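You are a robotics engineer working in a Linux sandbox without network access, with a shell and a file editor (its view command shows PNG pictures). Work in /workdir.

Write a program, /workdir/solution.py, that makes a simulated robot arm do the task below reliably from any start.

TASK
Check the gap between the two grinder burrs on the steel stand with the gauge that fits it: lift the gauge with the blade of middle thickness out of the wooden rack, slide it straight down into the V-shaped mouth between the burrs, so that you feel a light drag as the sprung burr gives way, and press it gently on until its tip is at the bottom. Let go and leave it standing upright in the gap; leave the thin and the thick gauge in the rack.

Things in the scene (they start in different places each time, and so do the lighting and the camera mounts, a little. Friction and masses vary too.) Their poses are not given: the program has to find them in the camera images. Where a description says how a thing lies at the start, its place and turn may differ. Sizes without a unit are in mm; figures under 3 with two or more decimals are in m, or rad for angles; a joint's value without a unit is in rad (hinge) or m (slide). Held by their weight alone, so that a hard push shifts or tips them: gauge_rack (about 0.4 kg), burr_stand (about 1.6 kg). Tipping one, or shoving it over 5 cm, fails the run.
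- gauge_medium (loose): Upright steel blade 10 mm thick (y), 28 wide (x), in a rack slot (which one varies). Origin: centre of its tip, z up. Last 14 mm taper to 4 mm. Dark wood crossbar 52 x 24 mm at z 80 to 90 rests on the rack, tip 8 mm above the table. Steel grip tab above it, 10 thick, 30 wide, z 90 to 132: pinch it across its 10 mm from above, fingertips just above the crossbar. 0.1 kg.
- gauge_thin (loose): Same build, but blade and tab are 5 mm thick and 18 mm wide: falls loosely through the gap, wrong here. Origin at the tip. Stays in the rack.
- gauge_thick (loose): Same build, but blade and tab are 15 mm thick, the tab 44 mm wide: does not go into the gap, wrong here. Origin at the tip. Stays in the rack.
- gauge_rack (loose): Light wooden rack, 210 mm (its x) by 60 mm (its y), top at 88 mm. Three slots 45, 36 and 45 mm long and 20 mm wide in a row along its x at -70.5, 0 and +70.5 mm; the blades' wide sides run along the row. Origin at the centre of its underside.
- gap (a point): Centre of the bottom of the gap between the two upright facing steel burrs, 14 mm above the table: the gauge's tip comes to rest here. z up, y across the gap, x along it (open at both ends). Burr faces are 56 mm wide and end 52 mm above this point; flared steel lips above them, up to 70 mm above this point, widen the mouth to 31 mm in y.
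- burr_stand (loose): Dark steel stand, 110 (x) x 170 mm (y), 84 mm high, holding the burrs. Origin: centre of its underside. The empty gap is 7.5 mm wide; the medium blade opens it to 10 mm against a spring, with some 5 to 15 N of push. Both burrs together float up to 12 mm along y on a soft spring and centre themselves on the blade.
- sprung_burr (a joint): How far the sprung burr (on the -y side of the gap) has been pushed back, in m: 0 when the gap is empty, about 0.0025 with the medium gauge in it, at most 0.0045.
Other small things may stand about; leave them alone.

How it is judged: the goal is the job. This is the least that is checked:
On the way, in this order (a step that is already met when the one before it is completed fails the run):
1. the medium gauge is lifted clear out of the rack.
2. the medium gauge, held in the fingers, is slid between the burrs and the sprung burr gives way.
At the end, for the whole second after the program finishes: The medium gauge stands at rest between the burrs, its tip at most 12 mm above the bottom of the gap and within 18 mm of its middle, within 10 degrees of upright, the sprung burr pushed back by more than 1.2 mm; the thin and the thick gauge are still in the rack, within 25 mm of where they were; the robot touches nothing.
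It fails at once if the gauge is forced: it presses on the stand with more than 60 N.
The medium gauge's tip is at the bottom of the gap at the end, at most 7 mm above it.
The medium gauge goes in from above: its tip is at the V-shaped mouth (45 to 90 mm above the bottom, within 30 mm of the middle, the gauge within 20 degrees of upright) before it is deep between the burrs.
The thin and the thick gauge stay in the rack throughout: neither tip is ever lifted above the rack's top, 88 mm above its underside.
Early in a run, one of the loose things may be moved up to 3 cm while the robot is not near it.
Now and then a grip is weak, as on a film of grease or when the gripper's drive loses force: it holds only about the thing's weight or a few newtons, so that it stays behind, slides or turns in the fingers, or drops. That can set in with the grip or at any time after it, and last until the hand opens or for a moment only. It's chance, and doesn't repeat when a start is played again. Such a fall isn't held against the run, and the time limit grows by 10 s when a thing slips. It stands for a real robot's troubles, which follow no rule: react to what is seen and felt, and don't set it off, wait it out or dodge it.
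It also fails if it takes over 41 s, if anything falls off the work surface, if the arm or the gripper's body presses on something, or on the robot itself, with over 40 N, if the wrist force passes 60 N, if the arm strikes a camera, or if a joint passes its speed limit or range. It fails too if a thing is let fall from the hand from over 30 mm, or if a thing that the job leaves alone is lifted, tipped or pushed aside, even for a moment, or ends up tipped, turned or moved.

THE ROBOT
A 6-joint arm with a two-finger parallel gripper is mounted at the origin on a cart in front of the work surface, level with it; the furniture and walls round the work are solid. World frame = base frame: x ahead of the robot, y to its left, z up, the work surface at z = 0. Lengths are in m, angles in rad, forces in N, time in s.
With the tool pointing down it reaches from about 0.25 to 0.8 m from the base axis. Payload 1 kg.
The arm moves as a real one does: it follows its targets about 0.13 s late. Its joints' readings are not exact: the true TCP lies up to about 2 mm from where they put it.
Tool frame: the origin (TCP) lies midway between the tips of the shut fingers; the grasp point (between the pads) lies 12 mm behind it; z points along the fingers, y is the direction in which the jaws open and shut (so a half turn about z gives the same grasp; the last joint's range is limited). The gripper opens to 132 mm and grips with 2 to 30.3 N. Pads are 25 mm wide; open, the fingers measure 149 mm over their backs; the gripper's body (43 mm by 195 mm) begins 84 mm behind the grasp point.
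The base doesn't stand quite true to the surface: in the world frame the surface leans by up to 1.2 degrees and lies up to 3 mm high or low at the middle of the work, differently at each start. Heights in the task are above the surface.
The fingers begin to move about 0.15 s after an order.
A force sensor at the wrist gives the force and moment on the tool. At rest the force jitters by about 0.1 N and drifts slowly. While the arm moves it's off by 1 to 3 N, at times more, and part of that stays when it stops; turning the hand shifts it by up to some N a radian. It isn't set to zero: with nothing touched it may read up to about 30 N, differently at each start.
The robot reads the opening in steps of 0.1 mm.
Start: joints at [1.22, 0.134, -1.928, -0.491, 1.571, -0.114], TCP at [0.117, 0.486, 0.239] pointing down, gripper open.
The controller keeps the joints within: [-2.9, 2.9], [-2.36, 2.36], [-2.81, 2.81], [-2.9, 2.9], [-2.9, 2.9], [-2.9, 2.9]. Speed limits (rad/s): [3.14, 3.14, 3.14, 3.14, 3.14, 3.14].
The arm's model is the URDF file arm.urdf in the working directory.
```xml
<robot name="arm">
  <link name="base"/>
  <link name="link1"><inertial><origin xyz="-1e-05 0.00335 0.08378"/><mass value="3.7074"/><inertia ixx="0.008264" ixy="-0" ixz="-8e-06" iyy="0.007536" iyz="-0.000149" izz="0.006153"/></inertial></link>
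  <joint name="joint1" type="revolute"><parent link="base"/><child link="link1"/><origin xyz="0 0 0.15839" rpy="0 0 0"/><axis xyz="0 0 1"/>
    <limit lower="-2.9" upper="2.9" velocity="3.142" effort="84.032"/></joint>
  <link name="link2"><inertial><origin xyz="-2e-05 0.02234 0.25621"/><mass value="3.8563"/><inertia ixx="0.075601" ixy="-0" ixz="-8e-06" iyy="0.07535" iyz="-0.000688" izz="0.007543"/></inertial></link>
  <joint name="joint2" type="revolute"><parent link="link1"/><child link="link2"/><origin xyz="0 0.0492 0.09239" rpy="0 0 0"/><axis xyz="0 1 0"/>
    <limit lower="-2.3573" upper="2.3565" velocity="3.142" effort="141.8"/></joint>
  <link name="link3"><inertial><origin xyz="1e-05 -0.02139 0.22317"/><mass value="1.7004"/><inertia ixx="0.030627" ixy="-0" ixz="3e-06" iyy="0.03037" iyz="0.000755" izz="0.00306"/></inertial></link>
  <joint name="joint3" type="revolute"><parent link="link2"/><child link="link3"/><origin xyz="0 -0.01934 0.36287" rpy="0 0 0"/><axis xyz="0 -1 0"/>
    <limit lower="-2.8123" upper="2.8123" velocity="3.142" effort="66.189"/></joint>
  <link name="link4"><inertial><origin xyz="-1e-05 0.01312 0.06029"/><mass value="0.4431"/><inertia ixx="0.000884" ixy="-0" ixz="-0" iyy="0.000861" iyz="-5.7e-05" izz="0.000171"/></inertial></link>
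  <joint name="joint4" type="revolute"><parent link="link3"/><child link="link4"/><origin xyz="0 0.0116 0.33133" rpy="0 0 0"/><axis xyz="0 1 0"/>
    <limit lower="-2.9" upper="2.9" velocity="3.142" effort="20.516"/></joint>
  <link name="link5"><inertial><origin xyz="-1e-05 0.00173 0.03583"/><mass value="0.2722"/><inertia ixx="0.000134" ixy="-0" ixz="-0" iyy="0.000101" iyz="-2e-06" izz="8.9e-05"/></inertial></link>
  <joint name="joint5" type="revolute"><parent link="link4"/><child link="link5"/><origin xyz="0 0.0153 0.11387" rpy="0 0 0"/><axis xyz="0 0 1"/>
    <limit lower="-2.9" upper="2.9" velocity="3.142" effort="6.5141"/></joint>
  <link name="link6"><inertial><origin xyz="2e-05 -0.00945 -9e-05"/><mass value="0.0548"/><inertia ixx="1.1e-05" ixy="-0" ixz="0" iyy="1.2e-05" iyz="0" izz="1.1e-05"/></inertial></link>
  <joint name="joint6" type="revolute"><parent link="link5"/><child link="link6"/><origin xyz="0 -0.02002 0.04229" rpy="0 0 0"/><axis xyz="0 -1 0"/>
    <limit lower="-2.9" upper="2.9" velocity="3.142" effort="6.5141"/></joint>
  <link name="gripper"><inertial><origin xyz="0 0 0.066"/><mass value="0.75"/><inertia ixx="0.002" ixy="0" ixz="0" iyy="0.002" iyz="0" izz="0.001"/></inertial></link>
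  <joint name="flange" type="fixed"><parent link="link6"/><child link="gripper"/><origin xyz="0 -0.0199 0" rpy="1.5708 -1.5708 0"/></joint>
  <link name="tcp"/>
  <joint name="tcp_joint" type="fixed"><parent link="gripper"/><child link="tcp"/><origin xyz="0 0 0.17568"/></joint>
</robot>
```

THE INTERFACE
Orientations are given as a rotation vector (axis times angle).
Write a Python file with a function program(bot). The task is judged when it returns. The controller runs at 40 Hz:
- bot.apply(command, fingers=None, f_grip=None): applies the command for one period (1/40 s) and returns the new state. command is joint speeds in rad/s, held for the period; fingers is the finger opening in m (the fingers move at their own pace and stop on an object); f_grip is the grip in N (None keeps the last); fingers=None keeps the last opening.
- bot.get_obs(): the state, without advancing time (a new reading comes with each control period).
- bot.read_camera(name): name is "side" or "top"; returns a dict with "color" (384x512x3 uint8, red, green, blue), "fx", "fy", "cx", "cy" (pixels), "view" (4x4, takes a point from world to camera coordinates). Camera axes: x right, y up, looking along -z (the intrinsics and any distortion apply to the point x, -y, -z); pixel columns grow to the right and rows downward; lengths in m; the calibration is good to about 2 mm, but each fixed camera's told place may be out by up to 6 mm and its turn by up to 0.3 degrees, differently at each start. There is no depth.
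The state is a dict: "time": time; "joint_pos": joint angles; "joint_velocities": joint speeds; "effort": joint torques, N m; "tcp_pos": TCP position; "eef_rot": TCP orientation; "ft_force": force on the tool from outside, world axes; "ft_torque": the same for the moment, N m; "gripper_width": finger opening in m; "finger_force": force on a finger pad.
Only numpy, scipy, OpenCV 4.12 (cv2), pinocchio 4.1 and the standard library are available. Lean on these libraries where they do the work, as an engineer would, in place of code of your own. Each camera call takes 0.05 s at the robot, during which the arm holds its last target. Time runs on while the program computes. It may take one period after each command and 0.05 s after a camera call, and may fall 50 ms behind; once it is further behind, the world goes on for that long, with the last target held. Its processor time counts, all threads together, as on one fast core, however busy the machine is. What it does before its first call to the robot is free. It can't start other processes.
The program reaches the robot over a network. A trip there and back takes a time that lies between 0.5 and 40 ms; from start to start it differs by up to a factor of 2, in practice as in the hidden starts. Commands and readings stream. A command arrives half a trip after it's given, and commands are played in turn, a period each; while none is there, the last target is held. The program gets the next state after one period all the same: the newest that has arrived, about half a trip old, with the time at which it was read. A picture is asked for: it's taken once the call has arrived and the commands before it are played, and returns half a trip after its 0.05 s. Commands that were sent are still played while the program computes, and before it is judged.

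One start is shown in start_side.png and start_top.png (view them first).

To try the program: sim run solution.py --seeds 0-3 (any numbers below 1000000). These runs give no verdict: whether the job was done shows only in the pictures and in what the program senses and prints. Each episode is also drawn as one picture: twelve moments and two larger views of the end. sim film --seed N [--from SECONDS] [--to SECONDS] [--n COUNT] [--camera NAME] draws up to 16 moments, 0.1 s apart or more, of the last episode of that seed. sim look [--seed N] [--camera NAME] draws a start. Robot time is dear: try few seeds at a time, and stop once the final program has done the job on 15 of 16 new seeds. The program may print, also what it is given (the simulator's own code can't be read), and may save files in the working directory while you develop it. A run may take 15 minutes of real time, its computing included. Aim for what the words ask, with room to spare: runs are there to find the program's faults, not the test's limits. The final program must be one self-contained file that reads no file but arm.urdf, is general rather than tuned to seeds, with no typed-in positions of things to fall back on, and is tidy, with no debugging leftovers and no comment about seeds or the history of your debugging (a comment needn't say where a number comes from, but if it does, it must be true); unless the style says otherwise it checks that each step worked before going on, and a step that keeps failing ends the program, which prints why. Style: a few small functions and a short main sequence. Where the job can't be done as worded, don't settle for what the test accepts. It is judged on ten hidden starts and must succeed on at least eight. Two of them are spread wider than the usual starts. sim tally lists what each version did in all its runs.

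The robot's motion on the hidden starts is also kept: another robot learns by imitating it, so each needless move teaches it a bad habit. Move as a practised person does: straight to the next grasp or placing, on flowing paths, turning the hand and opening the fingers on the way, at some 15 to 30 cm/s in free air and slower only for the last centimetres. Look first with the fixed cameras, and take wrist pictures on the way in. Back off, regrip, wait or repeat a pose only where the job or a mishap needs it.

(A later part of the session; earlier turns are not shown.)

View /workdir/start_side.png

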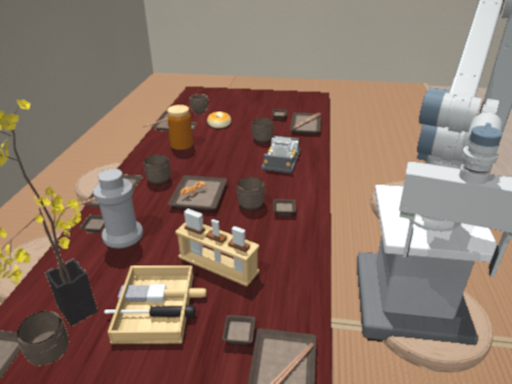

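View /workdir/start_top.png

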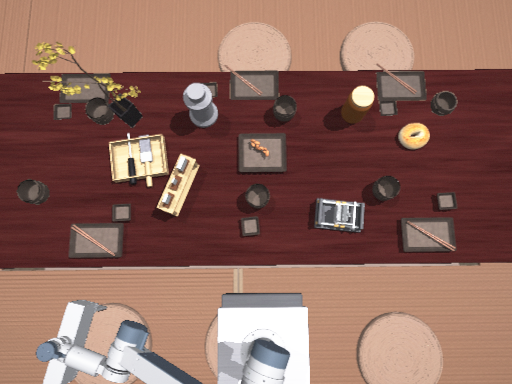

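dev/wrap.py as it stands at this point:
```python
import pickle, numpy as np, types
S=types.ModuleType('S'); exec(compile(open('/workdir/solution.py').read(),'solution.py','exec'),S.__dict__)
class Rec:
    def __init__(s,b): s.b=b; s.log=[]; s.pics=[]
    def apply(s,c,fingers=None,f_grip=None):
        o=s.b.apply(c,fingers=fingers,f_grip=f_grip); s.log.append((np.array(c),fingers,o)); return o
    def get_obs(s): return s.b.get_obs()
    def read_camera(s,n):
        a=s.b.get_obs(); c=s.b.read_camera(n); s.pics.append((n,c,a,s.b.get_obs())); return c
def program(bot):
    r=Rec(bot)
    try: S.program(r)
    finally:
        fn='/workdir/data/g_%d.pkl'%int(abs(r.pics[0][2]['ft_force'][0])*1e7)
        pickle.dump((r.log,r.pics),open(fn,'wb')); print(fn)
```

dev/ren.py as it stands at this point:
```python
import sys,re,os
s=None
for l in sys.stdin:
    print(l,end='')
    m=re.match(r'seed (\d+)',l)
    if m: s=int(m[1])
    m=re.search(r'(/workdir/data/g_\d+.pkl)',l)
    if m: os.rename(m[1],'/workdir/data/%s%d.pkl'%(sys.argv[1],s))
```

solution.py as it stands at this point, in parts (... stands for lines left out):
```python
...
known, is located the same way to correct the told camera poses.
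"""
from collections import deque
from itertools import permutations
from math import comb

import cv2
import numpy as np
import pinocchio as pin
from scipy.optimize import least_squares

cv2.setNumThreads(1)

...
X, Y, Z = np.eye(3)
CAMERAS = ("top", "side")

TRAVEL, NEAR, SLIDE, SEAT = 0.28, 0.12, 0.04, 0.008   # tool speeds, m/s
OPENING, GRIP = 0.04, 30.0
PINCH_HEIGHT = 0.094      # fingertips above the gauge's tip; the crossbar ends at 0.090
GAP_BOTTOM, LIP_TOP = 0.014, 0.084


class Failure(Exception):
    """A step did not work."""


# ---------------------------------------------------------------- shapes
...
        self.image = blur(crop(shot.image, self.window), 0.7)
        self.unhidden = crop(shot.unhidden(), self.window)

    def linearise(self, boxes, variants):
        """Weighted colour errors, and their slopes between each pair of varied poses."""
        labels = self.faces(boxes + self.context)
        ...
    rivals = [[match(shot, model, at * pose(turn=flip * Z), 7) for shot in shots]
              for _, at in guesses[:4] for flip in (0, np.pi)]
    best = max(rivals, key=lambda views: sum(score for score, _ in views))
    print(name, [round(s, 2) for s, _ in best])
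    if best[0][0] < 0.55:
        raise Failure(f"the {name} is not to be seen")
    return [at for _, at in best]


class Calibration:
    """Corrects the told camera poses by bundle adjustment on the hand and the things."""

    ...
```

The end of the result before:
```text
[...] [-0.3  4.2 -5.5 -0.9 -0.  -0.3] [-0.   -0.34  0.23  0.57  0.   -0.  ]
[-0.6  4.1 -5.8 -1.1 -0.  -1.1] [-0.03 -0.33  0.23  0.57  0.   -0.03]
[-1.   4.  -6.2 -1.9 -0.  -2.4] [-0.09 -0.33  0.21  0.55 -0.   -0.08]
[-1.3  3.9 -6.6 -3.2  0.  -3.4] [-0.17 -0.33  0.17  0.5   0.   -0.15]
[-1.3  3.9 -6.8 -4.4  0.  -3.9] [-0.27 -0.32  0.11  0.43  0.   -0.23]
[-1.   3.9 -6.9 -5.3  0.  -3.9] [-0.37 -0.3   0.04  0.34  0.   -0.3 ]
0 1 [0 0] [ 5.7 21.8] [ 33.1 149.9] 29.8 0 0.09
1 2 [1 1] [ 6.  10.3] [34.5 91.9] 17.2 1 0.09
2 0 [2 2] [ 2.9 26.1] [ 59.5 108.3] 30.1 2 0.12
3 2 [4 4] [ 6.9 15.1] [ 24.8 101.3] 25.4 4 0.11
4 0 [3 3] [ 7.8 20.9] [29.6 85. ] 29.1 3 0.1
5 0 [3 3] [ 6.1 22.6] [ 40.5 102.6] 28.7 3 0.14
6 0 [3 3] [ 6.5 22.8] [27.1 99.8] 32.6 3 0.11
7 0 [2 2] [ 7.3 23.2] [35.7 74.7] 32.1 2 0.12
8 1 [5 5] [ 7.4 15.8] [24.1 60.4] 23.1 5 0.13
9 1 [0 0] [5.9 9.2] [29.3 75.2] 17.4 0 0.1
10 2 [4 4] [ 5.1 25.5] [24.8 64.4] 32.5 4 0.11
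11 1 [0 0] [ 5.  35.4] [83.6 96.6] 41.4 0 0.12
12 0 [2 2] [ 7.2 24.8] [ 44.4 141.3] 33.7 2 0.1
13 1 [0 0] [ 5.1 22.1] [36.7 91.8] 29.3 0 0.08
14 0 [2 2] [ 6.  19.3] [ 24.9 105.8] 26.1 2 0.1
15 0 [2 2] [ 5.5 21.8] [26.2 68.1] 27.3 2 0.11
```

```bash
cd /workdir; python - <<'E'
s=open('solution.py').read()
s=s.replace('''TRAVEL, NEAR, SLIDE, SEAT = 0.28, 0.12, 0.04, 0.008   # tool speeds, m/s
OPENING, GRIP = 0.04, 30.0
PINCH_HEIGHT = 0.094      # fingertips above the gauge's tip; the crossbar ends at 0.090
GAP_BOTTOM, LIP_TOP = 0.014, 0.084


class Failure(Exception):
    """A step did not work."""
''','''TRAVEL, LIFT, NEAR, SLIDE, SEAT = 0.28, 0.20, 0.12, 0.05, 0.015    # tool speeds, m/s
BUMP_FORCE, JAM_FORCE, SEAT_FORCE, GRIP_FORCE = 12.0, 22.0, 7.0, 30.0
FINGER_ROOM = 0.03        # the fingers open this much wider than what they pinch
PINCH_HEIGHT = 0.094      # fingertips above the gauge's tip; the crossbar ends at 0.090
CARRY_HEIGHT = 0.22       # of the fingertips; the gauge's tip then clears rack and stand
GAP_BOTTOM, LIP_TOP = 0.014, 0.084
ATTEMPTS = 4


class Mishap(Exception):
    """A step went wrong, and the job can be taken up again."""


class Failure(Exception):
    """The job cannot be finished."""
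''')
s=s.replace('''    def linearise(self, boxes, variants):''','''    def linearise(self, boxes, variants=()):''')
s=s.replace('''    print(name, [round(s, 2) for s, _ in best])\n''','''    print(name, [round(s, 2) for s, _ in best])  #DBG\n''')
a=s.index('class Calibration')
s=s[:a]+'''def gauge_order(shots, racks):
    """The order of the gauges in the rack that explains the pictures best."""
    def misfit(order):
        total = 0
        for shot, at in zip(shots, racks):
            boxes = placed(racked(order), at)
            total += (Comparison(shot, boxes, []).linearise(boxes)[0] ** 2).sum()
        return total

    return min(permutations((THIN, MEDIUM, THICK)), key=misfit)


class Calibration:
    """Corrects the told camera poses by bundle adjustment on the hand and the things."""

    def __init__(self):
        self.marks = []     # (shot, known point or name of a thing, pixel where it was seen)
        self.points = {}    # where the things stood when they were marked
        self.errors = {name: np.zeros(6) for name in CAMERAS}

    def correct(self, shot):
        shot.view = pin.exp6(self.errors[shot.name]) * shot.told
        return shot

    def mark_hand(self, shot):
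        body = pose(-0.14 * Z)
        known = shot.tcp * body
        seen = fit([shot], placed(hand_model(shot.opening), body.inverse()), known, rounds=12)
        print("hand", shot.name, shot.project(seen.translation) - shot.project(known.translation))  #DBG
        self.marks.append((shot, known.translation, shot.project(seen.translation)))

    def mark_thing(self, shot, name, at):
        self.points.setdefault(name, at.translation.copy())
        self.marks.append((shot, name, shot.project(at.translation)))

    def solve(self):
        """Adjust; returns how far that moves each thing."""
        spread = np.repeat([3 * MM, np.radians(0.15)], 3)

        def unpack(x):
            return (dict(zip(CAMERAS, x[:12].reshape(2, 6) * spread)),
                    dict(zip(self.points, x[12:].reshape(-1, 3))))

        def misfit(x):
            errors, points = unpack(x)
            pixels = [shot.project(points[p] if isinstance(p, str) else p,
                                   pin.exp6(errors[shot.name]) * shot.told) - seen
                      for shot, p, seen in self.marks]
            heights = [point[2] for point in points.values()]
            return np.r_[np.ravel(pixels) / 0.3, x[:12], np.array(heights) / (4 * MM)]

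        old = self.points
        start = np.r_[np.zeros(12), np.ravel(list(old.values()))]
        self.errors, self.points = unpack(least_squares(misfit, start, method="lm", xtol=1e-4).x)
        print("cal", self.points)  #DBG
        return {name: pose(self.points[name] - old[name]) for name in old}


# ---------------------------------------------------------------- looking for a fallen gauge

STEEL_SPOTS = np.array([(x, 0, z) for x in (-9, 9) for z in (8, 22, 36, 50, 64, 100, 113, 126)]) * MM
WOOD_SPOTS = np.array([(x, 0, 85) for x in (-21, -7, 7, 21)]) * MM
MIDDLE = 0.066 * Z
# Lying flat, the gauge rests on its tip and on one edge of the crossbar.
LYING = pose(2 * MM * Z, np.radians(-83) * X)


def steeliness(shot):
    """For each pixel, 0 to 1: how much it looks like bare steel."""
    _, saturation, value = cv2.split(cv2.cvtColor(shot.image, cv2.COLOR_RGB2HSV).astype(np.float32))
    return np.clip((85 - saturation) / 40, 0, 1) * np.clip((value - 70) / 40, 0, 1)


def novelty(shot, earlier, known):
    """For each pixel, 0 to 1: how much it differs, shadows apart, from all the earlier
    pictures. The robot and the known boxes do not count as new."""
    def without(seen, boxes):
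        whole = np.array([(0, 0), seen.image.shape[1::-1]])
        drawn = Sketch(seen, boxes, whole).faces(boxes)[::SUB, ::SUB]
        return seen.unhidden() * (cv2.dilate(drawn, np.ones((3, 3))) == 0)

    now = blur(shot.image.astype(np.float32), 0.7)
    new = without(shot, shot.hand + known).astype(np.float32)
    for old in earlier:
        if old.name == shot.name:
            then = blur(old.image.astype(np.float32), 0.7)
            light = np.clip((now * then).sum(2) / ((then ** 2).sum(2) + 1), 0.5, 1.15)
            change = np.linalg.norm(now - light[..., None] * then, axis=2)
            new *= np.where(without(old, old.hand), np.clip((change - 10) / 20, 0, 1), 1)
    return new


def sample(image, pixels):
    return image[tuple(np.clip(pixels.round().astype(int), 0, np.array(image.shape[::-1]) - 1).T[::-1])].T


def best_vote(shots, maps, centres, turns):
    """Of all these places and turns of the gauge, the one that covers most of the new steel
    and new wood in the pictures: its score (pixels along the gauge) and its pose."""
    spots = (np.r_[STEEL_SPOTS, WOOD_SPOTS] - MIDDLE) @ turns.transpose(0, 2, 1)
    votes = 0
    for shot, (steel, wood) in zip(shots, maps):
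        mid, stride = centres.mean(0), [1, steel.shape[1]]
        offsets = shot.project(mid + spots) - shot.project(mid)
        index = offsets.round().astype(int) @ stride
        index[:, len(STEEL_SPOTS):] += steel.size
        index = (shot.project(centres).round().astype(int) @ stride)[:, None, None] + index
        length = np.linalg.norm(np.ptp(offsets, axis=1), axis=1)
        votes = votes + length * np.stack([steel, wood]).take(index, mode="clip").mean(2)
    above_table = centres[:, None, 2] + spots[..., 2].min(1) > -4 * MM
    c, t = np.unravel_index((votes * above_table).argmax(), votes.shape)
    return votes[c, t], pin.SE3(turns[t], centres[c] - turns[t] @ MIDDLE)


def find_fallen(shots, earlier, near, known, context):
    """The pose of the gauge, which has come down somewhere near this point."""
    top, maps = shots[0], []
    for shot in shots:
        new, steel = novelty(shot, earlier, known), steeliness(shot)
        maps.append((blur(new * steel, 0.7), blur(new * (1 - steel), 0.7)))
    window = top.window(placed([box(STEEL, 250, 250, (0, 1))], pose(near * [1, 1, 0])), 0)
    peak = window[0] + cv2.minMaxLoc(blur(crop(maps[0][0], window), 10))[3]

    def centres(heights, span, step):
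        steps = np.arange(-span, span + 1, step)
        under = [top.shifted(p, peak - top.project(p), np.array([X, Y]))
                 for p in (near * [1, 1, 0] + h * Z for h in heights)]
        return np.array([p + np.array([x, y, 0]) * MM for p in under for x in steps for y in steps])

    yaws = range(0, 360, 10)
    flat = Rotation.from_euler("z", yaws, degrees=True).as_matrix() @ LYING.rotation
    every = Rotation.from_euler("ZXZ", [(yaw, tilt, roll) for tilt in range(6, 125, 12)
                                        for yaw in yaws[::1 + (tilt < 30)]
                                        for roll in (0, 45, 90, 135)], degrees=True).as_matrix()
    flat_score, lying = best_vote(shots, maps, centres([LYING.act(MIDDLE)[2]], 40, 4), flat)
    any_score, leaning = best_vote(shots, maps, centres(np.arange(15, 150, 12) * MM, 28, 7), every)
    print("votes", flat_score, any_score)  #DBG
    if max(flat_score, any_score) < 12:
        raise Failure("the gauge fell and is not to be seen")
    if flat_score > 0.9 * any_score:
        return fit([top], MEDIUM, lying, PLANAR, context)
    return fit(shots, MEDIUM, leaning, freedoms((X, Y, Z), (X, Y, Z)), context, rounds=15)


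# ---------------------------------------------------------------- the arm

class Arm:
    """Leads the tool along paths. The joint targets are a running mean of the lead's,
    which rounds off starts, stops and the joins between successive moves."""

    FRICTION = np.array([0.5, 3.5, 4, 2, 0, 1]) * 1e-3    # rad by which a moving joint hangs back

    def __init__(self, bot):
        self.model = pin.buildModelFromUrdf("arm.urdf")
        self.data, self.frame = self.model.createData(), self.model.getFrameId("tcp")
        self.lowest = self.model.lowerPositionLimit + 0.05
        self.highest = self.model.upperPositionLimit - 0.05
        self.highest[2] = -0.1    # the elbow stays bent
        self.bot, self.state = bot, bot.get_obs()
        self.target = self.state["joint_pos"].copy()
        self.trail = deque([self.target] * 10, maxlen=10)
        self.forces = deque([self.state["ft_force"]], maxlen=6)
        self.fingers = None
        self.holding = None       # the opening that the fingers have while they hold the gauge

    def forward(self, joints):
        pin.framesForwardKinematics(self.model, self.data, joints)
        return self.data.oMf[self.frame].copy()

    def inverse(self, goal, joints):
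        for _ in range(20):
            error = pin.log6(self.forward(joints).actInv(goal)).vector
            if np.abs(error).max() < 1e-6:
                break
            jac = pin.computeFrameJacobian(self.model, self.data, joints, self.frame)
            change = np.linalg.solve(jac.T @ jac + 1e-4 * np.eye(6), jac.T @ error)
            joints = np.clip(joints + change.clip(-0.3, 0.3), self.lowest, self.highest)
        return joints

    def links(self, joints):
        """The forearm and the wrist as rods: two ends and a radius each."""
        tcp = self.forward(joints)
        spine = [self.data.oMi[j].translation.copy() for j in (3, 4, 5, 6)]
        spine += [tcp.act(-0.24 * Z), tcp.act(-0.17 * Z)]
        return list(zip(spine, spine[1:], (0.055, 0.04, 0.03, 0.027, 0.027)))

    @property
    def tcp(self):
        return self.forward(self.state["joint_pos"])

    @property
    def lead(self):
        return self.forward(self.trail[-1])

    def step(self, goal=None):
        """One control period, with the lead at `goal` or where it was."""
        joints = self.trail[-1] if goal is None else self.inverse(goal, self.trail[-1])
        pace = (joints - self.trail[0]) / (len(self.trail) * DT)
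        self.trail.append(joints)
        wanted = np.mean(self.trail, axis=0) + self.FRICTION * np.tanh(pace / 0.04)
        speeds = (wanted - self.target) / DT
        speeds /= max(1, np.abs(speeds).max() / 2.2)
        self.target = self.target + speeds * DT
        self.state = self.bot.apply(speeds, fingers=self.fingers, f_grip=GRIP_FORCE)
        self.forces.append(self.state["ft_force"])
        if self.holding and self.state["gripper_width"] < self.holding / 2:
            raise Mishap("the gauge slipped out of the fingers")

    def wait(self, seconds):
        for _ in range(round(seconds / DT)):
            self.step()

    def path(self, goal, speed, via=()):
        """Poses, a period apart, on a Bezier curve from the lead to the goal."""
        start = self.lead
        points = np.array([start.translation, *via, goal.translation])
        u, n = np.linspace(0, 1, 100)[:, None], len(points) - 1
        curve = sum(comb(n, k) * u ** k * (1 - u) ** (n - k) * p for k, p in enumerate(points))
        length = np.r_[0, np.cumsum(np.linalg.norm(np.diff(curve, axis=0), axis=1))]
        turn = pin.log3(goal.rotation @ start.rotation.T)
        count = int(max(length[-1] / speed, np.linalg.norm(turn) / 1.0) / DT) + 1
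        return [pin.SE3(pin.exp3(turn * np.sin(s * np.pi / 2) ** 2) @ start.rotation,
                        np.array([np.interp(s * length[-1], length, c) for c in curve.T]))
                for s in np.arange(1, count + 1) / count]

    def feel(self, goal, speed, force, via=()):
        """Head for the goal; stop and return True if the wrist force grows by `force`."""
        zero = np.mean(self.forces, axis=0)
        for at in self.path(goal, speed, via):
            self.step(at)
            if np.linalg.norm(np.mean(list(self.forces)[-2:], axis=0) - zero) > force:
                self.trail.extend([self.state["joint_pos"].copy()] * len(self.trail))
                return True
        return False

    def move(self, goal, speed, via=()):
        if self.feel(goal, speed, BUMP_FORCE, via):
            raise Mishap("the hand ran into something")

    def handiest(self, goals):
        """Of tool poses that serve alike, the one nearest in the joints, and its joints;
        None if there is no direct way to any of them."""
        options = []
        for goal in goals:
            joints = self.trail[-1]
            for at in self.path(goal, TRAVEL)[::-8][::-1]:
                joints = self.inverse(at, joints)
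            if self.forward(joints).isApprox(goal, 1e-3):
                options.append((goal, joints))
        return min(options, key=lambda o: np.linalg.norm(o[1] - self.trail[-1]), default=None)

    def shoot(self, name):
        before, camera = self.state, self.bot.read_camera(name)
        self.state = after = self.bot.get_obs()
        taken = 1 - 0.05 / max(after["time"] - before["time"], 0.05)
        joints = before["joint_pos"] + taken * (after["joint_pos"] - before["joint_pos"])
        return Shot(name, camera, self.forward(joints), before["gripper_width"], self.links(joints))


# ---------------------------------------------------------------- the scene

class Scene:
    """Where the rack, the stand and the medium gauge are."""

    def __init__(self, arm):
        self.arm, self.calibration, self.earlier = arm, Calibration(), []
        shots = self.look(*CAMERAS)
        plain = racked([MEDIUM] * 3)
        racks = [fit([shot], plain, at, rounds=3)
                 for shot, at in zip(shots, search(shots, plain, "rack"))]
        order = gauge_order(shots, racks)
        self.models = {"rack": racked([g if g is not MEDIUM else None for g in order]),
                       "stand": STAND}
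        self.poses = {}
        for name, model, guesses in (("rack", racked(order), racks),
                                     ("stand", STAND, search(shots, STAND, "stand"))):
            for shot, guess in zip(shots, guesses):
                seen = fit([shot], model, guess)
                self.poses.setdefault(name, seen)
                self.calibration.mark_thing(shot, name, seen)
        self.gauge = self.poses["rack"] * SEATS[[g is MEDIUM for g in order].index(True)]
        self.calibrate(shots)
        self.gauge = fit(shots, MEDIUM, self.gauge, context=self.boxes("rack"), rounds=3)
        print("gauge in rack", (self.poses["rack"].actInv(self.gauge)).translation, pin.log3(self.poses["rack"].actInv(self.gauge).rotation))  #DBG

    def look(self, *cameras):
        return [self.calibration.correct(self.arm.shoot(name)) for name in cameras]

    def boxes(self, *names):
        return [b for name in names for b in placed(self.models[name], self.poses[name])]

    def is_at(self, name, point):
        """Whether a point is over the rack's row of slots or the stand's mouth."""
        half = {"rack": (0.1, 0.02), "stand": (0.03, 0.025)}[name]
        return (np.abs(self.poses[name].actInv(point)[:2]) < half).all()

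    def calibrate(self, shots):
        for shot in shots:
            self.calibration.mark_hand(shot)
        shifts = self.calibration.solve()
        self.poses = {name: shifts[name] * at for name, at in self.poses.items()}
        self.gauge = shifts["rack"] * self.gauge
        self.earlier += [self.calibration.correct(shot) for shot in shots]

    def track(self, shot, name, tolerance):
        """Follow a thing that may have been moved; True if it has been."""
        model, old = self.models[name], self.poses[name]
        score, guess = match(shot, model, old, 16)
        new = fit([shot], model, guess, context=shot.hand, rounds=4)
        print("track", name, shot.name, round(score, 2), new.translation - old.translation, pin.log3(new.rotation @ old.rotation.T)[2])  #DBG
        if score < 0.5 or np.linalg.norm(new.translation - old.translation) < tolerance:
            return False
        if self.is_at(name, self.gauge.translation):
            self.gauge = new * old.actInv(self.gauge)
        self.poses[name] = new
        return True

    def gauge_near(self, shot, expected, axes, context):
        """The gauge's pose if it is seen about where expected, else None. It is free to
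        shift along the two axes and to turn in their plane."""
        score, guess = match(shot, MEDIUM, expected, (4, 13), axes)
        seen = fit([shot], MEDIUM, guess, freedoms(axes, [np.cross(*axes)]), context, rounds=5)
        steel = sample(steeliness(shot), shot.project([seen.act(p) for p in STEEL_SPOTS])).mean()
        d = expected.actInv(seen); print("gauge near", round(score, 2), round(steel, 2), d.translation, pin.log3(d.rotation))  #DBG
        return seen if score > 0.45 and steel > 0.5 else None

    def clearance(self, joints, opening):
        """How near the hand and the wrist come to the table, the rack or the stand."""
        hand = placed(hand_model(opening), self.arm.forward(joints))
        mix = np.array(list(product(np.linspace(0, 1, 7), repeat=3)))
        points = np.concatenate([c[0] + mix @ (c[[4, 2, 1]] - c[0]) for c, _ in hand])
        _, normals, offsets = faces_of(self.boxes("rack", "stand"))

        def distance(p):
            things = (normals @ p.T - offsets[..., None]).max(1).min()
            return min(things, p[:, 2].min() - self.table)

        return min(distance(points), *(distance(np.linspace(a, b, 5)) - radius
                                       for a, b, radius in self.arm.links(joints)))

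    @property
    def table(self):
        return np.mean([at.translation[2] for at in self.poses.values()])


# ---------------------------------------------------------------- the job

HALF_TURN = pose(turn=np.pi * Z)


def raised(at, height):
    return pose(height * Z) * at


def drawn_back(tool, distance):
    return tool * pose(-distance * Z)


def apart(a, b):
    return np.linalg.norm(a.translation - b.translation)


def choose_grip(arm, scene):
    """The tool's pose in the gauge's frame, and the width it pinches. An upright gauge is
    taken from above across its thickness; a fallen one aslant, by whichever sides are free."""
    options = []
    for (swivel, width), lean in product(((0, 0.01), (np.pi / 2, 0.03)),
                                         np.radians([0, 20, -20, 40, -40, 55, -55])):
        slant = abs(np.sin(lean))
        grip = (pose((PINCH_HEIGHT + 0.015 * slant) * Z, swivel * Z) * pose(turn=lean * Y)
                * pose(-0.004 * slant * Z, np.pi * X))
        tilt = np.arccos(np.clip(-(scene.gauge * grip).rotation[2, 2], -1, 1))
        options.append((tilt ** 2 + 0.5 * lean ** 2 + 0.15 * swivel, width, grip))
    for _, width, grip in sorted(options, key=lambda option: option[0])[:6]:
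        found = arm.handiest([scene.gauge * grip, scene.gauge * grip * HALF_TURN])
        print("grip option", _, width, found and scene.clearance(found[1], width + FINGER_ROOM))  #DBG
        if found and scene.clearance(found[1], width + FINGER_ROOM) > 0:
            return scene.gauge.actInv(found[0]), width
    raise Failure("the hand cannot get at the gauge")


def pick(arm, scene):
    """Pinch the gauge's tab; returns the gauge's pose in the tool frame."""
    grip, width = choose_grip(arm, scene)
    arm.fingers = width + FINGER_ROOM
    ready = drawn_back(scene.gauge * grip, 0.06)
    if apart(arm.lead, ready) > 0.05:
        arm.move(ready, TRAVEL, via=[raised(ready, 0.07).translation])
        if scene.track(*scene.look("side"), "rack", 3 * MM):
            arm.move(drawn_back(scene.gauge * grip, 0.06), NEAR)
    else:
        arm.move(ready, NEAR)
    arm.move(scene.gauge * grip, NEAR)
    arm.wait(0.15)
    arm.fingers = 0.0
    arm.wait(0.15)
    if len(scene.earlier) == len(CAMERAS):
        shots = scene.look(*CAMERAS)
        scene.calibrate(shots)
        scene.track(shots[0], "stand", 0)
    for _ in range(20):
        arm.step()
        if arm.state["finger_force"] > 1 and abs(arm.state["gripper_width"] - width) < 2 * MM:
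            arm.holding = width
            miss = arm.tcp.actInv(scene.gauge * grip).translation
            print("grip", arm.state["time"], arm.state["gripper_width"], arm.state["finger_force"], miss)  #DBG
            return pose(miss * [1, 0, 1]) * grip.inverse()
    raise Mishap(f"the fingers closed to {arm.state['gripper_width'] / MM:.1f} mm, not on the tab")


def over_gap(arm, scene, held):
    """The tool pose that holds the gauge upright with its tip at the bottom of the gap."""
    tip = scene.poses["stand"] * pose(GAP_BOTTOM * Z)
    found = arm.handiest([tip * held.inverse(), tip * HALF_TURN * held.inverse()])
    if found is None:
        raise Failure("the hand cannot reach the gap")
    return found[0]


def carry(arm, scene, held):
    """Lift the gauge straight up and swing it over to above the mouth."""
    above = raised(over_gap(arm, scene, held), LIP_TOP - GAP_BOTTOM + 0.03)
    arm.move(raised(arm.lead, max(CARRY_HEIGHT - arm.lead.translation[2], 0.02)), LIFT)
    arch = min(0.06, apart(arm.lead, above) / 4)
    arm.move(above, TRAVEL, via=[raised(at, arch).translation for at in (arm.lead, above)])


def aim(arm, scene, held):
    """Look whether the stand has moved or the gauge has shifted between the pads."""
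    shot, = scene.look("side")
    across, _, along = shot.tcp.rotation.T
    seen = scene.gauge_near(shot, shot.tcp * held, (across, along), shot.hand)
    scene.track(shot, "stand", 4 * MM)
    if seen is not None and apart(seen, shot.tcp * held) > 5 * MM:
        return shot.tcp.actInv(seen)
    return held


def insert(arm, scene, held):
    """Slide the gauge into the gap and press it on until the bottom is felt."""
    mouth = LIP_TOP - GAP_BOTTOM + 0.005
    for _ in range(ATTEMPTS):
        seated = over_gap(arm, scene, held)
        height = (arm.lead * held).translation[2] - (seated * held).translation[2]
        if height > mouth:
            held = aim(arm, scene, held)
            seated = over_gap(arm, scene, held)
            if apart(arm.lead, raised(seated, height)) > 5 * MM:
                arm.move(raised(seated, height), NEAR)
        # A weak grip lets the gauge ride up until the crossbar meets the fingertips.
        slack = max(0, held.inverse().translation[2] - PINCH_HEIGHT) + 0.016
        stopped = (arm.feel(raised(seated, min(height, mouth)), NEAR, BUMP_FORCE)
                   or arm.feel(raised(seated, 0.005), SLIDE, JAM_FORCE)
                   or arm.feel(raised(seated, -slack), SEAT, SEAT_FORCE))
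        left = arm.tcp.translation[2] - seated.translation[2]
        print("stopped", arm.state["time"], stopped, left)  #DBG
        if left < 0.02:
            scene.gauge = raised(seated, max(left, 0)) * held
            return
        print(f"The blade stuck {left / MM:.0f} mm above the bottom; drawing it out again.")
        arm.move(raised(arm.lead, mouth + 0.03 - left), NEAR)
        arm.wait(0.2)
    raise Failure("the blade does not go into the gap")


def let_go(arm):
    """Open the fingers and draw them back off the tab."""
    arm.fingers, arm.holding = (arm.holding or arm.state["gripper_width"]) + FINGER_ROOM, None
    arm.wait(0.2)
    arm.move(drawn_back(arm.lead, 0.06), LIFT)
    arm.wait(0.25)


def is_seated(scene):
    """Look whether the gauge stands upright on the bottom of the gap."""
    shot, = scene.look("side")
    stand = scene.poses["stand"]
    seen = scene.gauge_near(shot, scene.gauge, (stand.rotation[:, 0], Z),
                            scene.boxes("stand") + shot.hand)
    if seen is None:
        raise Mishap("the gauge is not seen in the gap")
    scene.gauge, inside = seen, stand.actInv(seen)
    x, _, z = inside.translation
    print("end", inside.translation, np.degrees(np.arccos(inside.rotation[2, 2])))  #DBG
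    return abs(x) < 0.014 and z - GAP_BOTTOM < 0.005 and inside.rotation[2, 2] > np.cos(np.radians(8))


def find_again(arm, scene):
    """After a mishap: see whether the gauge has stayed where it was, else search for it."""
    lost_at = arm.tcp.translation
    arm.fingers, arm.holding = 0.01 + FINGER_ROOM, None
    if lost_at[2] < scene.gauge.translation[2] + 0.14:
        let_go(arm)
    arm.wait(0.4)
    if np.linalg.norm(lost_at[:2] - scene.gauge.translation[:2]) < 0.03:
        shot, = scene.look("side")
        scene.track(shot, "rack", 3 * MM)
        seen = scene.gauge_near(shot, scene.gauge, (X, Y), scene.boxes("rack", "stand") + shot.hand)
        if seen is not None and apart(seen, scene.gauge) < 0.012:
            scene.gauge = seen
            return
    bearing = np.arctan2(lost_at[1], lost_at[0]) - 0.4
    aside = pose(turn=bearing * Z) * pose((0.29, 0, 0.28), np.pi * X)
    arm.move(arm.handiest([aside, aside * HALF_TURN])[0], TRAVEL,
             via=[np.r_[arm.lead.translation[:2], 0.28]])
    arm.wait(0.3)
    shots = scene.look(*CAMERAS)
    for name in scene.poses:
        scene.track(shots[0], name, 3 * MM)
    scene.gauge = find_fallen(shots, scene.earlier, np.r_[lost_at[:2], scene.table],
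                              scene.boxes("rack")[len(RACK):], scene.boxes("rack", "stand"))
    print("found", scene.gauge.translation, scene.gauge.rotation.T)  #DBG


def attempt(arm, scene):
    """One try at the job from wherever the gauge is; True if it is done."""
    held = pick(arm, scene)
    if not (scene.is_at("stand", scene.gauge.translation) and scene.gauge.rotation[2, 2] > 0.95):
        carry(arm, scene, held)
    insert(arm, scene, held)
    let_go(arm)
    return is_seated(scene)


def program(bot):
    np.set_printoptions(precision=4, suppress=True, linewidth=200)  #DBG
    arm = Arm(bot)
    try:
        scene = Scene(arm)
        for _ in range(ATTEMPTS):
            try:
                if attempt(arm, scene):
                    print("Done: the medium gauge stands on the bottom of the gap.")
                    return
                print("The gauge does not stand right yet; gripping it again.")
            except Mishap as what:
                print(f"At {arm.state['time']:.1f} s {what}; looking for it again.")
                find_again(arm, scene)
        raise Failure(f"the gauge was not seated in {ATTEMPTS} attempts")
    except (Failure, Mishap) as why:
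        print(f"Stopped: {why}.")
'''
s=s.replace("from itertools import permutations","from itertools import permutations, product").replace("from scipy.optimize import least_squares","from scipy.optimize import least_squares\nfrom scipy.spatial.transform import Rotation")
s=s.replace("""    window = top.window(placed([box(STEEL, 250, 250, (0, 1))], pose(near * [1, 1, 0])), 0)""","""    window = top.window(placed([box(STEEL, 250, 250, (0, 1))], pose(near)), 0)""").replace("(near * [1, 1, 0] + h * Z for h in heights)","(near + h * Z for h in heights)")
open('solution.py','w').write(s)
E
sim run dev/wrap.py --seeds 2-9 | python dev/ren.py r | grep -v -e drawn -e printed -e pkl
```

```text
seed 2: ran (21.35 s, 1.93 s of it while the program computed)
  peaks (forces smoothed over 0.04 s; joint_speed as a share of its limit): {'wrist_N': 27.64, 'joint_speed': 0.28}
    rack [0.86, 0.84]
    stand [0.87, 0.91]
    hand top [-0.6941 -2.093 ]
    hand side [-3.851   4.7646]
    cal {'rack': array([0.6388, 0.2352, 0.004 ]), 'stand': array([ 0.4   , -0.3284, -0.0026])}
    gauge in rack [-0.0656 -0.0018  0.008 ] [0.     0.     0.0036]
    grip option 0.0 0.01 0.01399999805259143
    track rack side 0.8 [0.0008 0.     0.    ] -0.0093364497708608
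    hand top [ 0.4261 -0.0367]
    hand side [-0.4554 -0.5585]
    cal {'rack': array([0.6378, 0.2362, 0.0038]), 'stand': array([ 0.3999, -0.327 , -0.0032])}
    track stand top 0.92 [0.0148 0.01   0.    ] 0.004328911801206218
    grip 3.6083 0.009855000000000001 29.96004045009613 [-0.0016 -0.0005  0.0017]
    gauge near 0.73 1.0 [ 0.0028  0.     -0.0022] [ 0.     -0.0236  0.    ]
    track stand side 0.92 [-0.0001  0.0028  0.    ] -0.006911067784366225
    stopped 8.7583 True -0.0016378070442210901
    gauge near 0.41 1.0 [ 0.0038  0.     -0.0044] [-0.    -0.008  0.   ]
    At 9.6 s the gauge is not seen in the gap; looking for it again.
    track rack side 0.88 [ 0.0002 -0.0001  0.    ] -0.003843795813686465
    gauge near 0.41 1.0 [0.0013 0.0079 0.    ] [-0.     -0.     -0.1503]
    track rack top 0.89 [0.0003 0.0001 0.    ] -0.00016035600548792796
    track stand top 0.86 [0.0007 0.0028 0.    ] -0.0008893797074493451
    votes 17.025533477973234 33.181510313849486
    found [ 0.4557 -0.2535  0.0361] [[-0.1697  0.7992  0.5766]
     [-0.9457  0.0325 -0.3233]
     [-0.2772 -0.6002  0.7503]]
    grip option 0.2596448422566126 0.01 0.016973190131591487
    track rack side 0.88 [ 0.0002 -0.0001  0.    ] -0.00392913326727369
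    At 14.8 s the fingers closed to 38.6 mm, not on the tab; looking for it again.
    track rack top 0.89 [0.0003 0.0001 0.    ] -0.0001724845004428184
    track stand top 0.86 [0.0008 0.0032 0.    ] -0.00034102926003775426
    votes 18.361949511871025 33.383659051156336
    found [ 0.4569 -0.2953  0.0186] [[ 0.6708 -0.735   0.0989]
     [ 0.6132  0.6247  0.4834]
     [-0.417  -0.2636  0.8698]]
    grip option 0.26620868586618235 0.01 0.00579640854831262
    track rack side 0.88 [ 0.0002 -0.0001  0.    ] -0.003970060179983891
    At 19.8 s the hand ran into something; looking for it again.
    Stopped: the hand ran into something.
seed 3: ran (38.07 s, 3.59 s of it while the program computed)
  peaks (forces smoothed over 0.04 s; joint_speed as a share of its limit): {'wrist_N': 9.43, 'joint_speed': 0.35}
    rack [0.82, 0.78]
    stand [0.87, 0.95]
    hand top [ 1.7421 -0.451 ]
    hand side [0.4006 0.1369]
    cal {'rack': array([0.4555, 0.167 , 0.0003]), 'stand': array([ 0.4972, -0.2499,  0.0015])}
    gauge in rack [ 0.0661 -0.0008  0.008 ] [0.     0.     0.0168]
    grip option 0.0 0.01 0.014000000453183892
    track rack side 0.7 [0.0003 0.0005 0.    ] -0.02551068200887656
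    hand top [ 0.0669 -0.1253]
    hand side [-0.0428 -0.5116]
    cal {'rack': array([ 0.4552,  0.1674, -0.0004]), 'stand': array([ 0.497 , -0.2496,  0.0004])}
    track stand top 0.9 [ 0.0212 -0.0084  0.    ] 0.0009818422859881912
    grip 3.6917 0.009855000000000001 29.956145882606506 [-0.0012 -0.0003  0.0025]
    gauge near 0.88 1.0 [0.0023 0.     0.0036] [ 0.     -0.0176  0.    ]
    track stand side 0.92 [-0.001   0.0005  0.    ] -0.00958907319263548
    stopped 8.45 True -0.003393339987171104
    gauge near 0.32 0.88 [-0.0009 -0.      0.0583] [0.     0.0387 0.    ]
    At 9.3 s the gauge is not seen in the gap; looking for it again.
    track rack side 0.82 [0.0002 0.0002 0.    ] -0.022074511695056784
    gauge near 0.33 1.0 [ 0.0008 -0.0011 -0.    ] [0.     0.     0.0424]
    track rack top 0.92 [-0.0001  0.0001  0.    ] 0.0008041701921176571
    track stand top 0.86 [ 0. -0.  0.] -8.873018917415445e-05
    votes 9.904263341041604 31.00764371285578
    found [ 0.5151 -0.327   0.1114] [[-0.1051  0.3858  0.9166]
     [ 0.9594 -0.2034  0.1956]
     [ 0.2619  0.8999 -0.3487]]
    grip option 1.4358018680829063 0.01 0.002655361872656914
    track rack side 0.82 [0.0001 0.0001 0.    ] -0.02147280927480147
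    At 15.8 s the fingers closed to 0.4 mm, not on the tab; looking for it again.
    track rack top 0.92 [-0.0001  0.0001  0.    ] 0.0008759304525058953
    track stand top 0.85 [ 0.0001 -0.0003  0.    ] -2.655208292627363e-05
    votes 10.825926604540102 31.592826847321188
    found [ 0.5106 -0.3254  0.1256] [[-0.7526  0.4182  0.5086]
     [ 0.6125  0.1609  0.774 ]
     [ 0.2419  0.894  -0.3772]]
    grip option 1.995916442912002 0.03 0.0011605313954758945
    track rack side 0.82 [0.0001 0.0002 0.    ] -0.022999014625701763
    At 24.0 s the fingers closed to 0.4 mm, not on the tab; looking for it again.
    track rack top 0.92 [-0.0001  0.0001  0.    ] 0.000832978743360886
    track stand top 0.84 [ 0.0002 -0.0019  0.    ] -0.0007983466646017321
    votes 13.187863686706413 33.85384444881679
    found [ 0.5148 -0.328   0.1123] [[-0.0984  0.3614  0.9272]
     [ 0.9612 -0.2067  0.1826]
     [ 0.2576  0.9092 -0.3271]]
    grip option 1.386078295330842 0.01 0.0025492444575068163
    track rack side 0.82 [0.0001 0.0001 0.    ] -0.021152179688840565
    At 32.3 s the fingers closed to 0.4 mm, not on the tab; looking for it again.
    track rack top 0.92 [-0.0001  0.0001  0.    ] 0.0007239870813208411
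    track stand top 0.84 [ 0.0002 -0.0019  0.    ] -0.0009200125453108289
    votes 13.217533549864758 33.865785277350874
    found [ 0.5145 -0.3279  0.1136] [[-0.0984  0.3808  0.9194]
     [ 0.9603 -0.206   0.1882]
     [ 0.2611  0.9014 -0.3454]]
    Stopped: the gauge was not seated in 4 attempts.
seed 4: ran (35.84 s, 3.04 s of it while the program computed)
  peaks (forces smoothed over 0.04 s; joint_speed as a share of its limit): {'wrist_N': 10.79, 'joint_speed': 0.33}
    rack [0.9, 0.8]
    stand [0.86, 0.93]
    hand top [-0.1293  0.1246]
    hand side [-1.6888  1.3589]
    cal {'rack': array([0.4468, 0.2077, 0.0034]), 'stand': array([ 0.4857, -0.2026,  0.0026])}
    gauge in rack [-0.0655 -0.0005  0.008 ] [0.    0.    0.006]
    grip option 0.0 0.01 0.013999997454539101
    track rack side 0.75 [0.     0.0003 0.    ] 0.01758882378033823
    hand top [0.0755 0.8138]
    hand side [0.7349 0.5828]
    cal {'rack': array([0.4487, 0.2077, 0.0039]), 'stand': array([ 0.4881, -0.2029,  0.0038])}
    track stand top 0.9 [-0.0005  0.      0.    ] 0.005187726020814715
    grip 3.2083 0.009855000000000001 29.9306720495224 [0.0008 0.0004 0.0017]
    gauge near 0.82 1.0 [ 0.0004 -0.     -0.0006] [0.     0.0172 0.    ]
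    track stand side 0.93 [ 0.019 -0.009  0.   ] 0.006512701780347778
    stopped 7.8833 True 0.00023973069375270162
    gauge near 0.38 1.0 [-0.0018  0.      0.0486] [0.     0.0922 0.    ]
    At 8.7 s the gauge is not seen in the gap; looking for it again.
    track rack side 0.86 [-0.0001  0.0002  0.    ] 0.02194504328492611
    gauge near 0.37 0.86 [ 0.0433 -0.1001 -0.    ] [-0.      0.     -0.0047]
    track rack top 0.92 [-0.0001  0.0002  0.    ] 0.003287758688132672
    track stand top 0.87 [-0.0009  0.0007  0.    ] -0.006300780686529468
    votes 19.337959158386333 39.73566417623282
    found [ 0.5087 -0.2841  0.109 ] [[-0.1071  0.1703  0.9796]
     [ 0.9496 -0.2745  0.1515]
     [ 0.2947  0.9464 -0.1324]]
    grip option 1.034697951390052 0.01 0.009233751954716193
    track rack side 0.87 [-0.0002  0.0001  0.    ] 0.022089437267404664
    At 15.0 s the fingers closed to 0.4 mm, not on the tab; looking for it again.
    track rack top 0.92 [-0.0001  0.0002  0.    ] 0.0032512916692811053
    track stand top 0.87 [-0.0009  0.0006  0.    ] -0.00600257757687574
    votes 19.75783864717411 40.114948945925725
    found [ 0.5078 -0.2849  0.1114] [[-0.0941  0.2042  0.9744]
     [ 0.9481 -0.2802  0.1503]
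     [ 0.3038  0.938  -0.1672]]
    grip option 1.0883758184495282 0.01 0.007827069520303861
    track rack side 0.87 [-0.0001  0.0001  0.    ] 0.021963467384271768
    At 22.7 s the fingers closed to 0.4 mm, not on the tab; looking for it again.
    track rack top 0.92 [-0.0001  0.0002  0.    ] 0.0033187405952703895
    track stand top 0.87 [-0.0009  0.0006  0.    ] -0.006025095864172798
    votes 19.77837538724549 40.07540619954137
    found [ 0.5089 -0.2833  0.1088] [[-0.1099  0.1648  0.9802]
     [ 0.9492 -0.2752  0.1527]
     [ 0.295   0.9471 -0.1262]]
    grip option 1.0257832752672944 0.01 0.009904098039603224
    track rack side 0.87 [-0.0001  0.0001  0.    ] 0.02176699751000199
    At 30.3 s the fingers closed to 0.4 mm, not on the tab; looking for it again.
    track rack top 0.92 [-0.0001  0.0002  0.    ] 0.0032881336655582153
    track stand top 0.87 [-0.0009  0.0006  0.    ] -0.00609054575613259
    votes 19.782534849825 40.099085993205634
    found [ 0.5083 -0.2829  0.1113] [[-0.1027  0.1938  0.9756]
     [ 0.948  -0.2781  0.155 ]
     [ 0.3013  0.9408 -0.1552]]
    Stopped: the gauge was not seated in 4 attempts.
seed 5: ran (14.0 s, 1.32 s of it while the program computed)
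  peaks (forces smoothed over 0.04 s; joint_speed as a share of its limit): {'wrist_N': 9.69, 'joint_speed': 0.34}
    rack [0.78, 0.79]
    stand [0.84, 0.92]
    hand top [ 0.764  -1.2494]
    hand side [ 0.0616 -0.0959]
    cal {'rack': array([0.5443, 0.2958, 0.0056]), 'stand': array([ 0.5901, -0.2904, -0.0037])}
    gauge in rack [-0.0658 -0.0005  0.008 ] [ 0.     -0.     -0.0079]
    grip option 0.0 0.01 0.013999998873616151
    track rack side 0.71 [0.0005 0.0003 0.    ] 0.0052554716926555885
    hand top [0.2345 0.2776]
    hand side [0.6435 0.011 ]
    cal {'rack': array([0.5454, 0.2965, 0.0055]), 'stand': array([ 0.5916, -0.2901, -0.0035])}
    track stand top 0.84 [-0.0004 -0.0003  0.    ] 0.004918202392137562
    grip 3.3417 0.009855000000000001 29.995035231113434 [ 0.0003 -0.0002  0.0019]
    gauge near 0.81 0.96 [ 0.0018 -0.     -0.0009] [ 0.     -0.0025  0.    ]
    track stand side 0.92 [0.0006 0.0001 0.    ] -0.0009718703682432705
    stopped 8.5917 True -0.0015050298488027414
    gauge near 0.32 0.81 [0.     0.     0.0565] [-0.      0.0628 -0.    ]
    At 9.4 s the gauge is not seen in the gap; looking for it again.
    track rack side 0.84 [0.0002 0.0005 0.    ] 0.009247172040202053
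    gauge near 0.33 0.81 [ 0.0369 -0.1105 -0.    ] [-0.      0.     -0.0097]
    track rack top 0.82 [-0.0003  0.0005  0.    ] 0.002071160251857295
    track stand top 0.8 [0.0002 0.0012 0.    ] -0.0010254878816752604
    votes 12.662302176673062 29.118795913225703
    found [ 0.619  -0.3456  0.1186] [[-0.3444  0.3889  0.8545]
     [ 0.7842  0.6195  0.0341]
     [-0.5161  0.6818 -0.5184]]
    grip option 1.7980847410575056 0.01 -0.04671140573241033
    grip option 2.254620904145089 0.01 -0.11244626295420956
    grip option 3.182971560007124 0.01 None
    grip option 4.094991718649542 0.03 None
    grip option 4.302798620681365 0.03 -0.09208559628277332
    grip option 4.314413205689954 0.03 None
    Stopped: the hand cannot get at the gauge.
seed 6: ran (10.55 s, 0.54 s of it while the program computed)
  peaks (forces smoothed over 0.04 s; joint_speed as a share of its limit): {'wrist_N': 8.57, 'joint_speed': 0.22}
    rack [0.92, 0.77]
    stand [0.81, 0.95]
    hand top [1.0095 0.2297]
    hand side [0.9338 2.6593]
    cal {'rack': array([0.4866, 0.2316, 0.005 ]), 'stand': array([ 0.531 , -0.3258,  0.0033])}
    gauge in rack [-0.0656 -0.0006  0.008 ] [ 0.     -0.     -0.0127]
    grip option 0.0 0.01 0.014000000157784853
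    track rack side 0.78 [0.0003 0.0001 0.    ] 0.008951532012984811
    hand top [ 0.1802 -0.1597]
    hand side [-0.1578 -0.2158]
    cal {'rack': array([0.4861, 0.232 , 0.005 ]), 'stand': array([ 0.5305, -0.325 ,  0.0031])}
    track stand top 0.89 [0.0001 0.     0.    ] -0.005327489665090966
    grip 3.225 0.009855000000000001 29.970005750656128 [-0.0015 -0.0001  0.0022]
    gauge near 0.79 1.0 [-0.0008  0.      0.0022] [0.     0.0212 0.    ]
    track stand side 0.96 [ 0.0233 -0.0018  0.    ] 0.005227905507092201
    stopped 8.45 True -0.001604105257982824
    gauge near 0.46 1.0 [-0.0025 -0.      0.0003] [-0.      0.0435  0.    ]
    end [-0.0025 -0.      0.0143] 2.492278636418788
    Done: the medium gauge stands on the bottom of the gap.
seed 7: ran (12.89 s, 1.23 s of it while the program computed)
  peaks (forces smoothed over 0.04 s; joint_speed as a share of its limit): {'wrist_N': 11.85, 'joint_speed': 0.25}
    rack [0.89, 0.73]
    stand [0.88, 0.93]
    hand top [0.9351 0.157 ]
    hand side [-0.0184  1.065 ]
    cal {'rack': array([0.5219, 0.2566, 0.0067]), 'stand': array([ 0.4111, -0.2351, -0.0003])}
    gauge in rack [-0.0663  0.0003  0.008 ] [0.     0.     0.0004]
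    grip option 0.0 0.01 0.013999999983969391
    track rack side 0.69 [0.0005 0.0005 0.    ] -0.015256209682716947
    hand top [-0.3202 -0.1411]
    hand side [-0.8785  0.2128]
    cal {'rack': array([0.5207, 0.2555, 0.0073]), 'stand': array([ 0.4096, -0.2358,  0.    ])}
    track stand top 0.88 [ 0.0001 -0.0001  0.    ] -0.0016976360434387315
    grip 3.1583 0.009855000000000001 29.930045306682587 [-0.002   0.0019  0.0013]
    gauge near 0.5 1.0 [ 0.0036  0.     -0.0004] [ 0.     -0.0054  0.    ]
    track stand side 0.93 [-0.0136 -0.0045  0.    ] 0.0024478916411280406
    stopped 8.1333 True -0.0018130786312632458
    gauge near 0.22 0.98 [ 0.0052 -0.      0.0005] [ 0.     -0.0151 -0.    ]
    At 8.9 s the gauge is not seen in the gap; looking for it again.
    track rack side 0.81 [-0.0001  0.0009  0.    ] -0.01828088266900342
    gauge near 0.23 0.97 [ 0.0047 -0.0033 -0.    ] [ 0.      0.     -0.1332]
    track rack top 0.9 [0.0004 0.0003 0.    ] -0.0034847241209282594
    track stand top 0.84 [-0.    -0.002  0.   ] -0.0004847087579947892
    votes 37.87074221934994 48.6874689346948
    found [ 0.3512 -0.3236  0.0402] [[-0.0122  0.26    0.9655]
     [ 0.9993 -0.0306  0.0209]
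     [ 0.035   0.9651 -0.2595]]
    grip option 1.2239187964709268 0.01 -0.004975941907312836
    grip option 1.5326519483073908 0.01 -0.02226116709166922
    grip option 2.264088548278519 0.01 None
    grip option 3.360969425997381 0.01 -0.18831460489119878
    grip option 3.5672219367030054 0.03 -0.12048613875050565
    grip option 3.571816408471301 0.03 -0.12688803623908007
    Stopped: the hand cannot get at the gauge.
seed 8: ran (30.32 s, 3.23 s of it while the program computed)
  peaks (forces smoothed over 0.04 s; joint_speed as a share of its limit): {'wrist_N': 12.34, 'joint_speed': 0.52}
    rack [0.92, 0.77]
    stand [0.93, 0.79]
    hand top [ 0.4786 -0.5377]
    hand side [ 1.4242 -2.9284]
    cal {'rack': array([0.5   , 0.0918, 0.0017]), 'stand': array([ 0.4729, -0.1792,  0.0026])}
    gauge in rack [0.0002 0.0002 0.008 ] [ 0.     -0.     -0.0014]
    grip option 0.0 0.01 0.014000002021921781
    track rack side 0.75 [0.0001 0.0002 0.    ] 0.004938745062606618
    hand top [0.4172 0.0234]
    hand side [ 0.3102 -0.3091]
    cal {'rack': array([0.5004, 0.0929, 0.0014]), 'stand': array([ 0.4735, -0.178 ,  0.0023])}
    track stand top 0.93 [0.0152 0.0032 0.    ] 0.0006728908644834899
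    grip 3.75 0.009855000000000001 29.99544382095337 [-0.0008 -0.0006  0.002 ]
    gauge near 0.89 1.0 [ 0.0005 -0.     -0.0007] [0.     0.0048 0.    ]
    track stand side 0.74 [ 0.0014 -0.0032  0.    ] 0.000888247148153708
    stopped 7.75 True -0.000490519570047393
    gauge near 0.33 0.88 [ 0.002  -0.      0.0566] [ 0.     -0.0166 -0.    ]
    At 8.6 s the gauge is not seen in the gap; looking for it again.
    track rack side 0.85 [0.0002 0.0006 0.    ] 0.006178331255063223
    gauge near 0.31 0.88 [-0.0086 -0.1092  0.    ] [-0.      0.      0.1082]
    track rack top 0.93 [-0.0001  0.0001  0.    ] 0.0015917700429050094
    track stand top 0.89 [ 0.0001 -0.0001  0.    ] -0.0013541050247056414
    votes 17.220647548910474 30.75364114877522
    found [0.5051 0.0972 0.0856] [[-0.1764  0.8072  0.5633]
     [-0.9838 -0.1635 -0.0739]
     [ 0.0324 -0.5672  0.823 ]]
    grip option 0.12936005894690394 0.01 0.025398881286679303
    track rack side 0.84 [0.0002 0.0007 0.    ] 0.006733436095968155
    At 14.2 s the fingers closed to 0.4 mm, not on the tab; looking for it again.
    track rack top 0.93 [-0.      0.0001  0.    ] 0.0013026432847347159
    track stand top 0.89 [ 0.0001 -0.0001  0.    ] -0.0010889057490464972
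    votes 16.768690914601773 29.631045980953047
    found [0.5035 0.1045 0.0911] [[-0.1926  0.7417  0.6425]
     [-0.9789 -0.1905 -0.0736]
     [ 0.0678 -0.6432  0.7627]]
    grip option 0.18934228685097218 0.01 0.024520265135051567
    track rack side 0.85 [0.0001 0.0007 0.    ] 0.006771892810929076
    At 20.0 s the fingers closed to 0.4 mm, not on the tab; looking for it again.
    track rack top 0.93 [-0.      0.0001  0.    ] 0.0012523568172079877
    track stand top 0.89 [ 0.0001 -0.0001  0.    ] -0.0012457378357383692
    votes 16.716600539794825 29.56563895409349
    found [0.5034 0.1044 0.0908] [[-0.1812  0.7416  0.6459]
     [-0.9812 -0.1805 -0.0681]
     [ 0.0661 -0.6461  0.7604]]
    grip option 0.19145744657302777 0.01 0.023919966338494303
    track rack side 0.85 [0.0002 0.0007 0.    ] 0.006705950341769189
    At 25.7 s the fingers closed to 0.4 mm, not on the tab; looking for it again.
    track rack top 0.93 [-0.      0.0001  0.    ] 0.0012664616877247831
    track stand top 0.89 [ 0.0001 -0.0001  0.    ] -0.0013221837848900776
    votes 16.72316291687284 29.591666128466894
    found [0.5046 0.1003 0.0876] [[-0.1829  0.7735  0.6068]
     [-0.9816 -0.1778 -0.0692]
     [ 0.0544 -0.6083  0.7918]]
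    Stopped: the gauge was not seated in 4 attempts.
seed 9: ran (35.33 s, 3.4 s of it while the program computed)
  peaks (forces smoothed over 0.04 s; joint_speed as a share of its limit): {'wrist_N': 9.71, 'joint_speed': 0.47}
    rack [0.84, 0.77]
    stand [0.88, 0.95]
    hand top [-0.517  -3.9089]
    hand side [-2.2207  4.6997]
    cal {'rack': array([ 0.6443,  0.1652, -0.0039]), 'stand': array([ 0.5747, -0.2399, -0.0001])}
    gauge in rack [ 0.0003 -0.0001  0.008 ] [0.    0.    0.018]
    grip option 0.0 0.01 0.01399999634489306
    track rack side 0.72 [ 0.0003 -0.0004  0.    ] 0.024935509211578267
    hand top [-0.2001  0.3205]
    hand side [0.1073 0.8413]
    cal {'rack': array([ 0.6451,  0.1643, -0.0026]), 'stand': array([ 0.5751, -0.2409,  0.0014])}
    track stand top 0.89 [0.0182 0.008  0.    ] 0.002303359899672474
    grip 3.9167 0.009855000000000001 29.930026531219482 [ 0.0008  0.0011 -0.0008]
    gauge near 0.88 1.0 [ 0.0011  0.     -0.0002] [0.     0.0227 0.    ]
    track stand side 0.96 [0.0009 0.0002 0.    ] 0.01249371462241865
    stopped 8.4167 True -0.0006737193744806164
    gauge near 0.34 1.0 [ 0.0007 -0.     -0.    ] [ 0.      0.0163 -0.    ]
    At 9.2 s the gauge is not seen in the gap; looking for it again.
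    track rack side 0.81 [ 0.0004 -0.0004  0.    ] 0.020783221503403913
    gauge near 0.33 1.0 [ 0.0024 -0.0003  0.    ] [-0.     -0.     -0.0395]
    track rack top 0.93 [0.0001 0.     0.    ] 0.0015579314863721095
    track stand top 0.84 [ 0.0001 -0.0001  0.    ] -0.0004976174287832045
    votes 6.983349763719173 27.231148209893014
    found [ 0.5838 -0.29    0.1325] [[-0.2984  0.4955  0.8158]
     [ 0.8715 -0.2071  0.4446]
     [ 0.3892  0.8436 -0.37  ]]
    grip option 1.6647571478367855 0.01 0.00808410804112375
    track rack side 0.81 [ 0.0004 -0.0006  0.    ] 0.021382977584345833
    At 16.0 s the fingers closed to 0.4 mm, not on the tab; looking for it again.
    track rack top 0.93 [0.0001 0.     0.    ] 0.001505029961426202
    track stand top 0.84 [ 0.0001 -0.0001  0.    ] -0.0006544744494789628
    votes 7.009500045950661 27.283575975874072
    found [ 0.5809 -0.2878  0.136 ] [[-0.3728  0.63    0.6813]
     [ 0.8114 -0.1348  0.5687]
     [ 0.4501  0.7648 -0.4609]]
    grip option 2.0804935756788616 0.01 0.001429558618771809
    track rack side 0.81 [ 0.0004 -0.0005  0.    ] 0.021421090518644634
    At 23.6 s the fingers closed to 0.4 mm, not on the tab; looking for it again.
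    track rack top 0.93 [0.0001 0.     0.    ] 0.0014499432570622291
    track stand top 0.84 [ 0.0001 -0.0001  0.    ] -0.0006222921951221915
    votes 15.554716831473065 19.81933343270354
    found [0.5826 0.056  0.021 ] [[ 0.4535 -0.8848 -0.1073]
     [ 0.5279  0.1697  0.8322]
     [-0.7181 -0.434   0.5441]]
    grip option 0.5767552452552094 0.03 0.06805463368574734
    track rack side 0.81 [ 0.0003 -0.0005  0.    ] 0.021288292364656597
    At 30.6 s the fingers closed to 0.4 mm, not on the tab; looking for it again.
    track rack top 0.94 [0.0001 0.     0.    ] 0.001446815164141067
    track stand top 0.84 [ 0.0001 -0.0001  0.    ] -0.0005993615293510704
    votes 15.758762399775232 19.60423660173493
    found [0.581  0.059  0.0238] [[ 0.4387 -0.8936 -0.0951]
     [ 0.5206  0.1665  0.8374]
     [-0.7325 -0.4169  0.5382]]
    Stopped: the gauge was not seated in 4 attempts.
8 run
```

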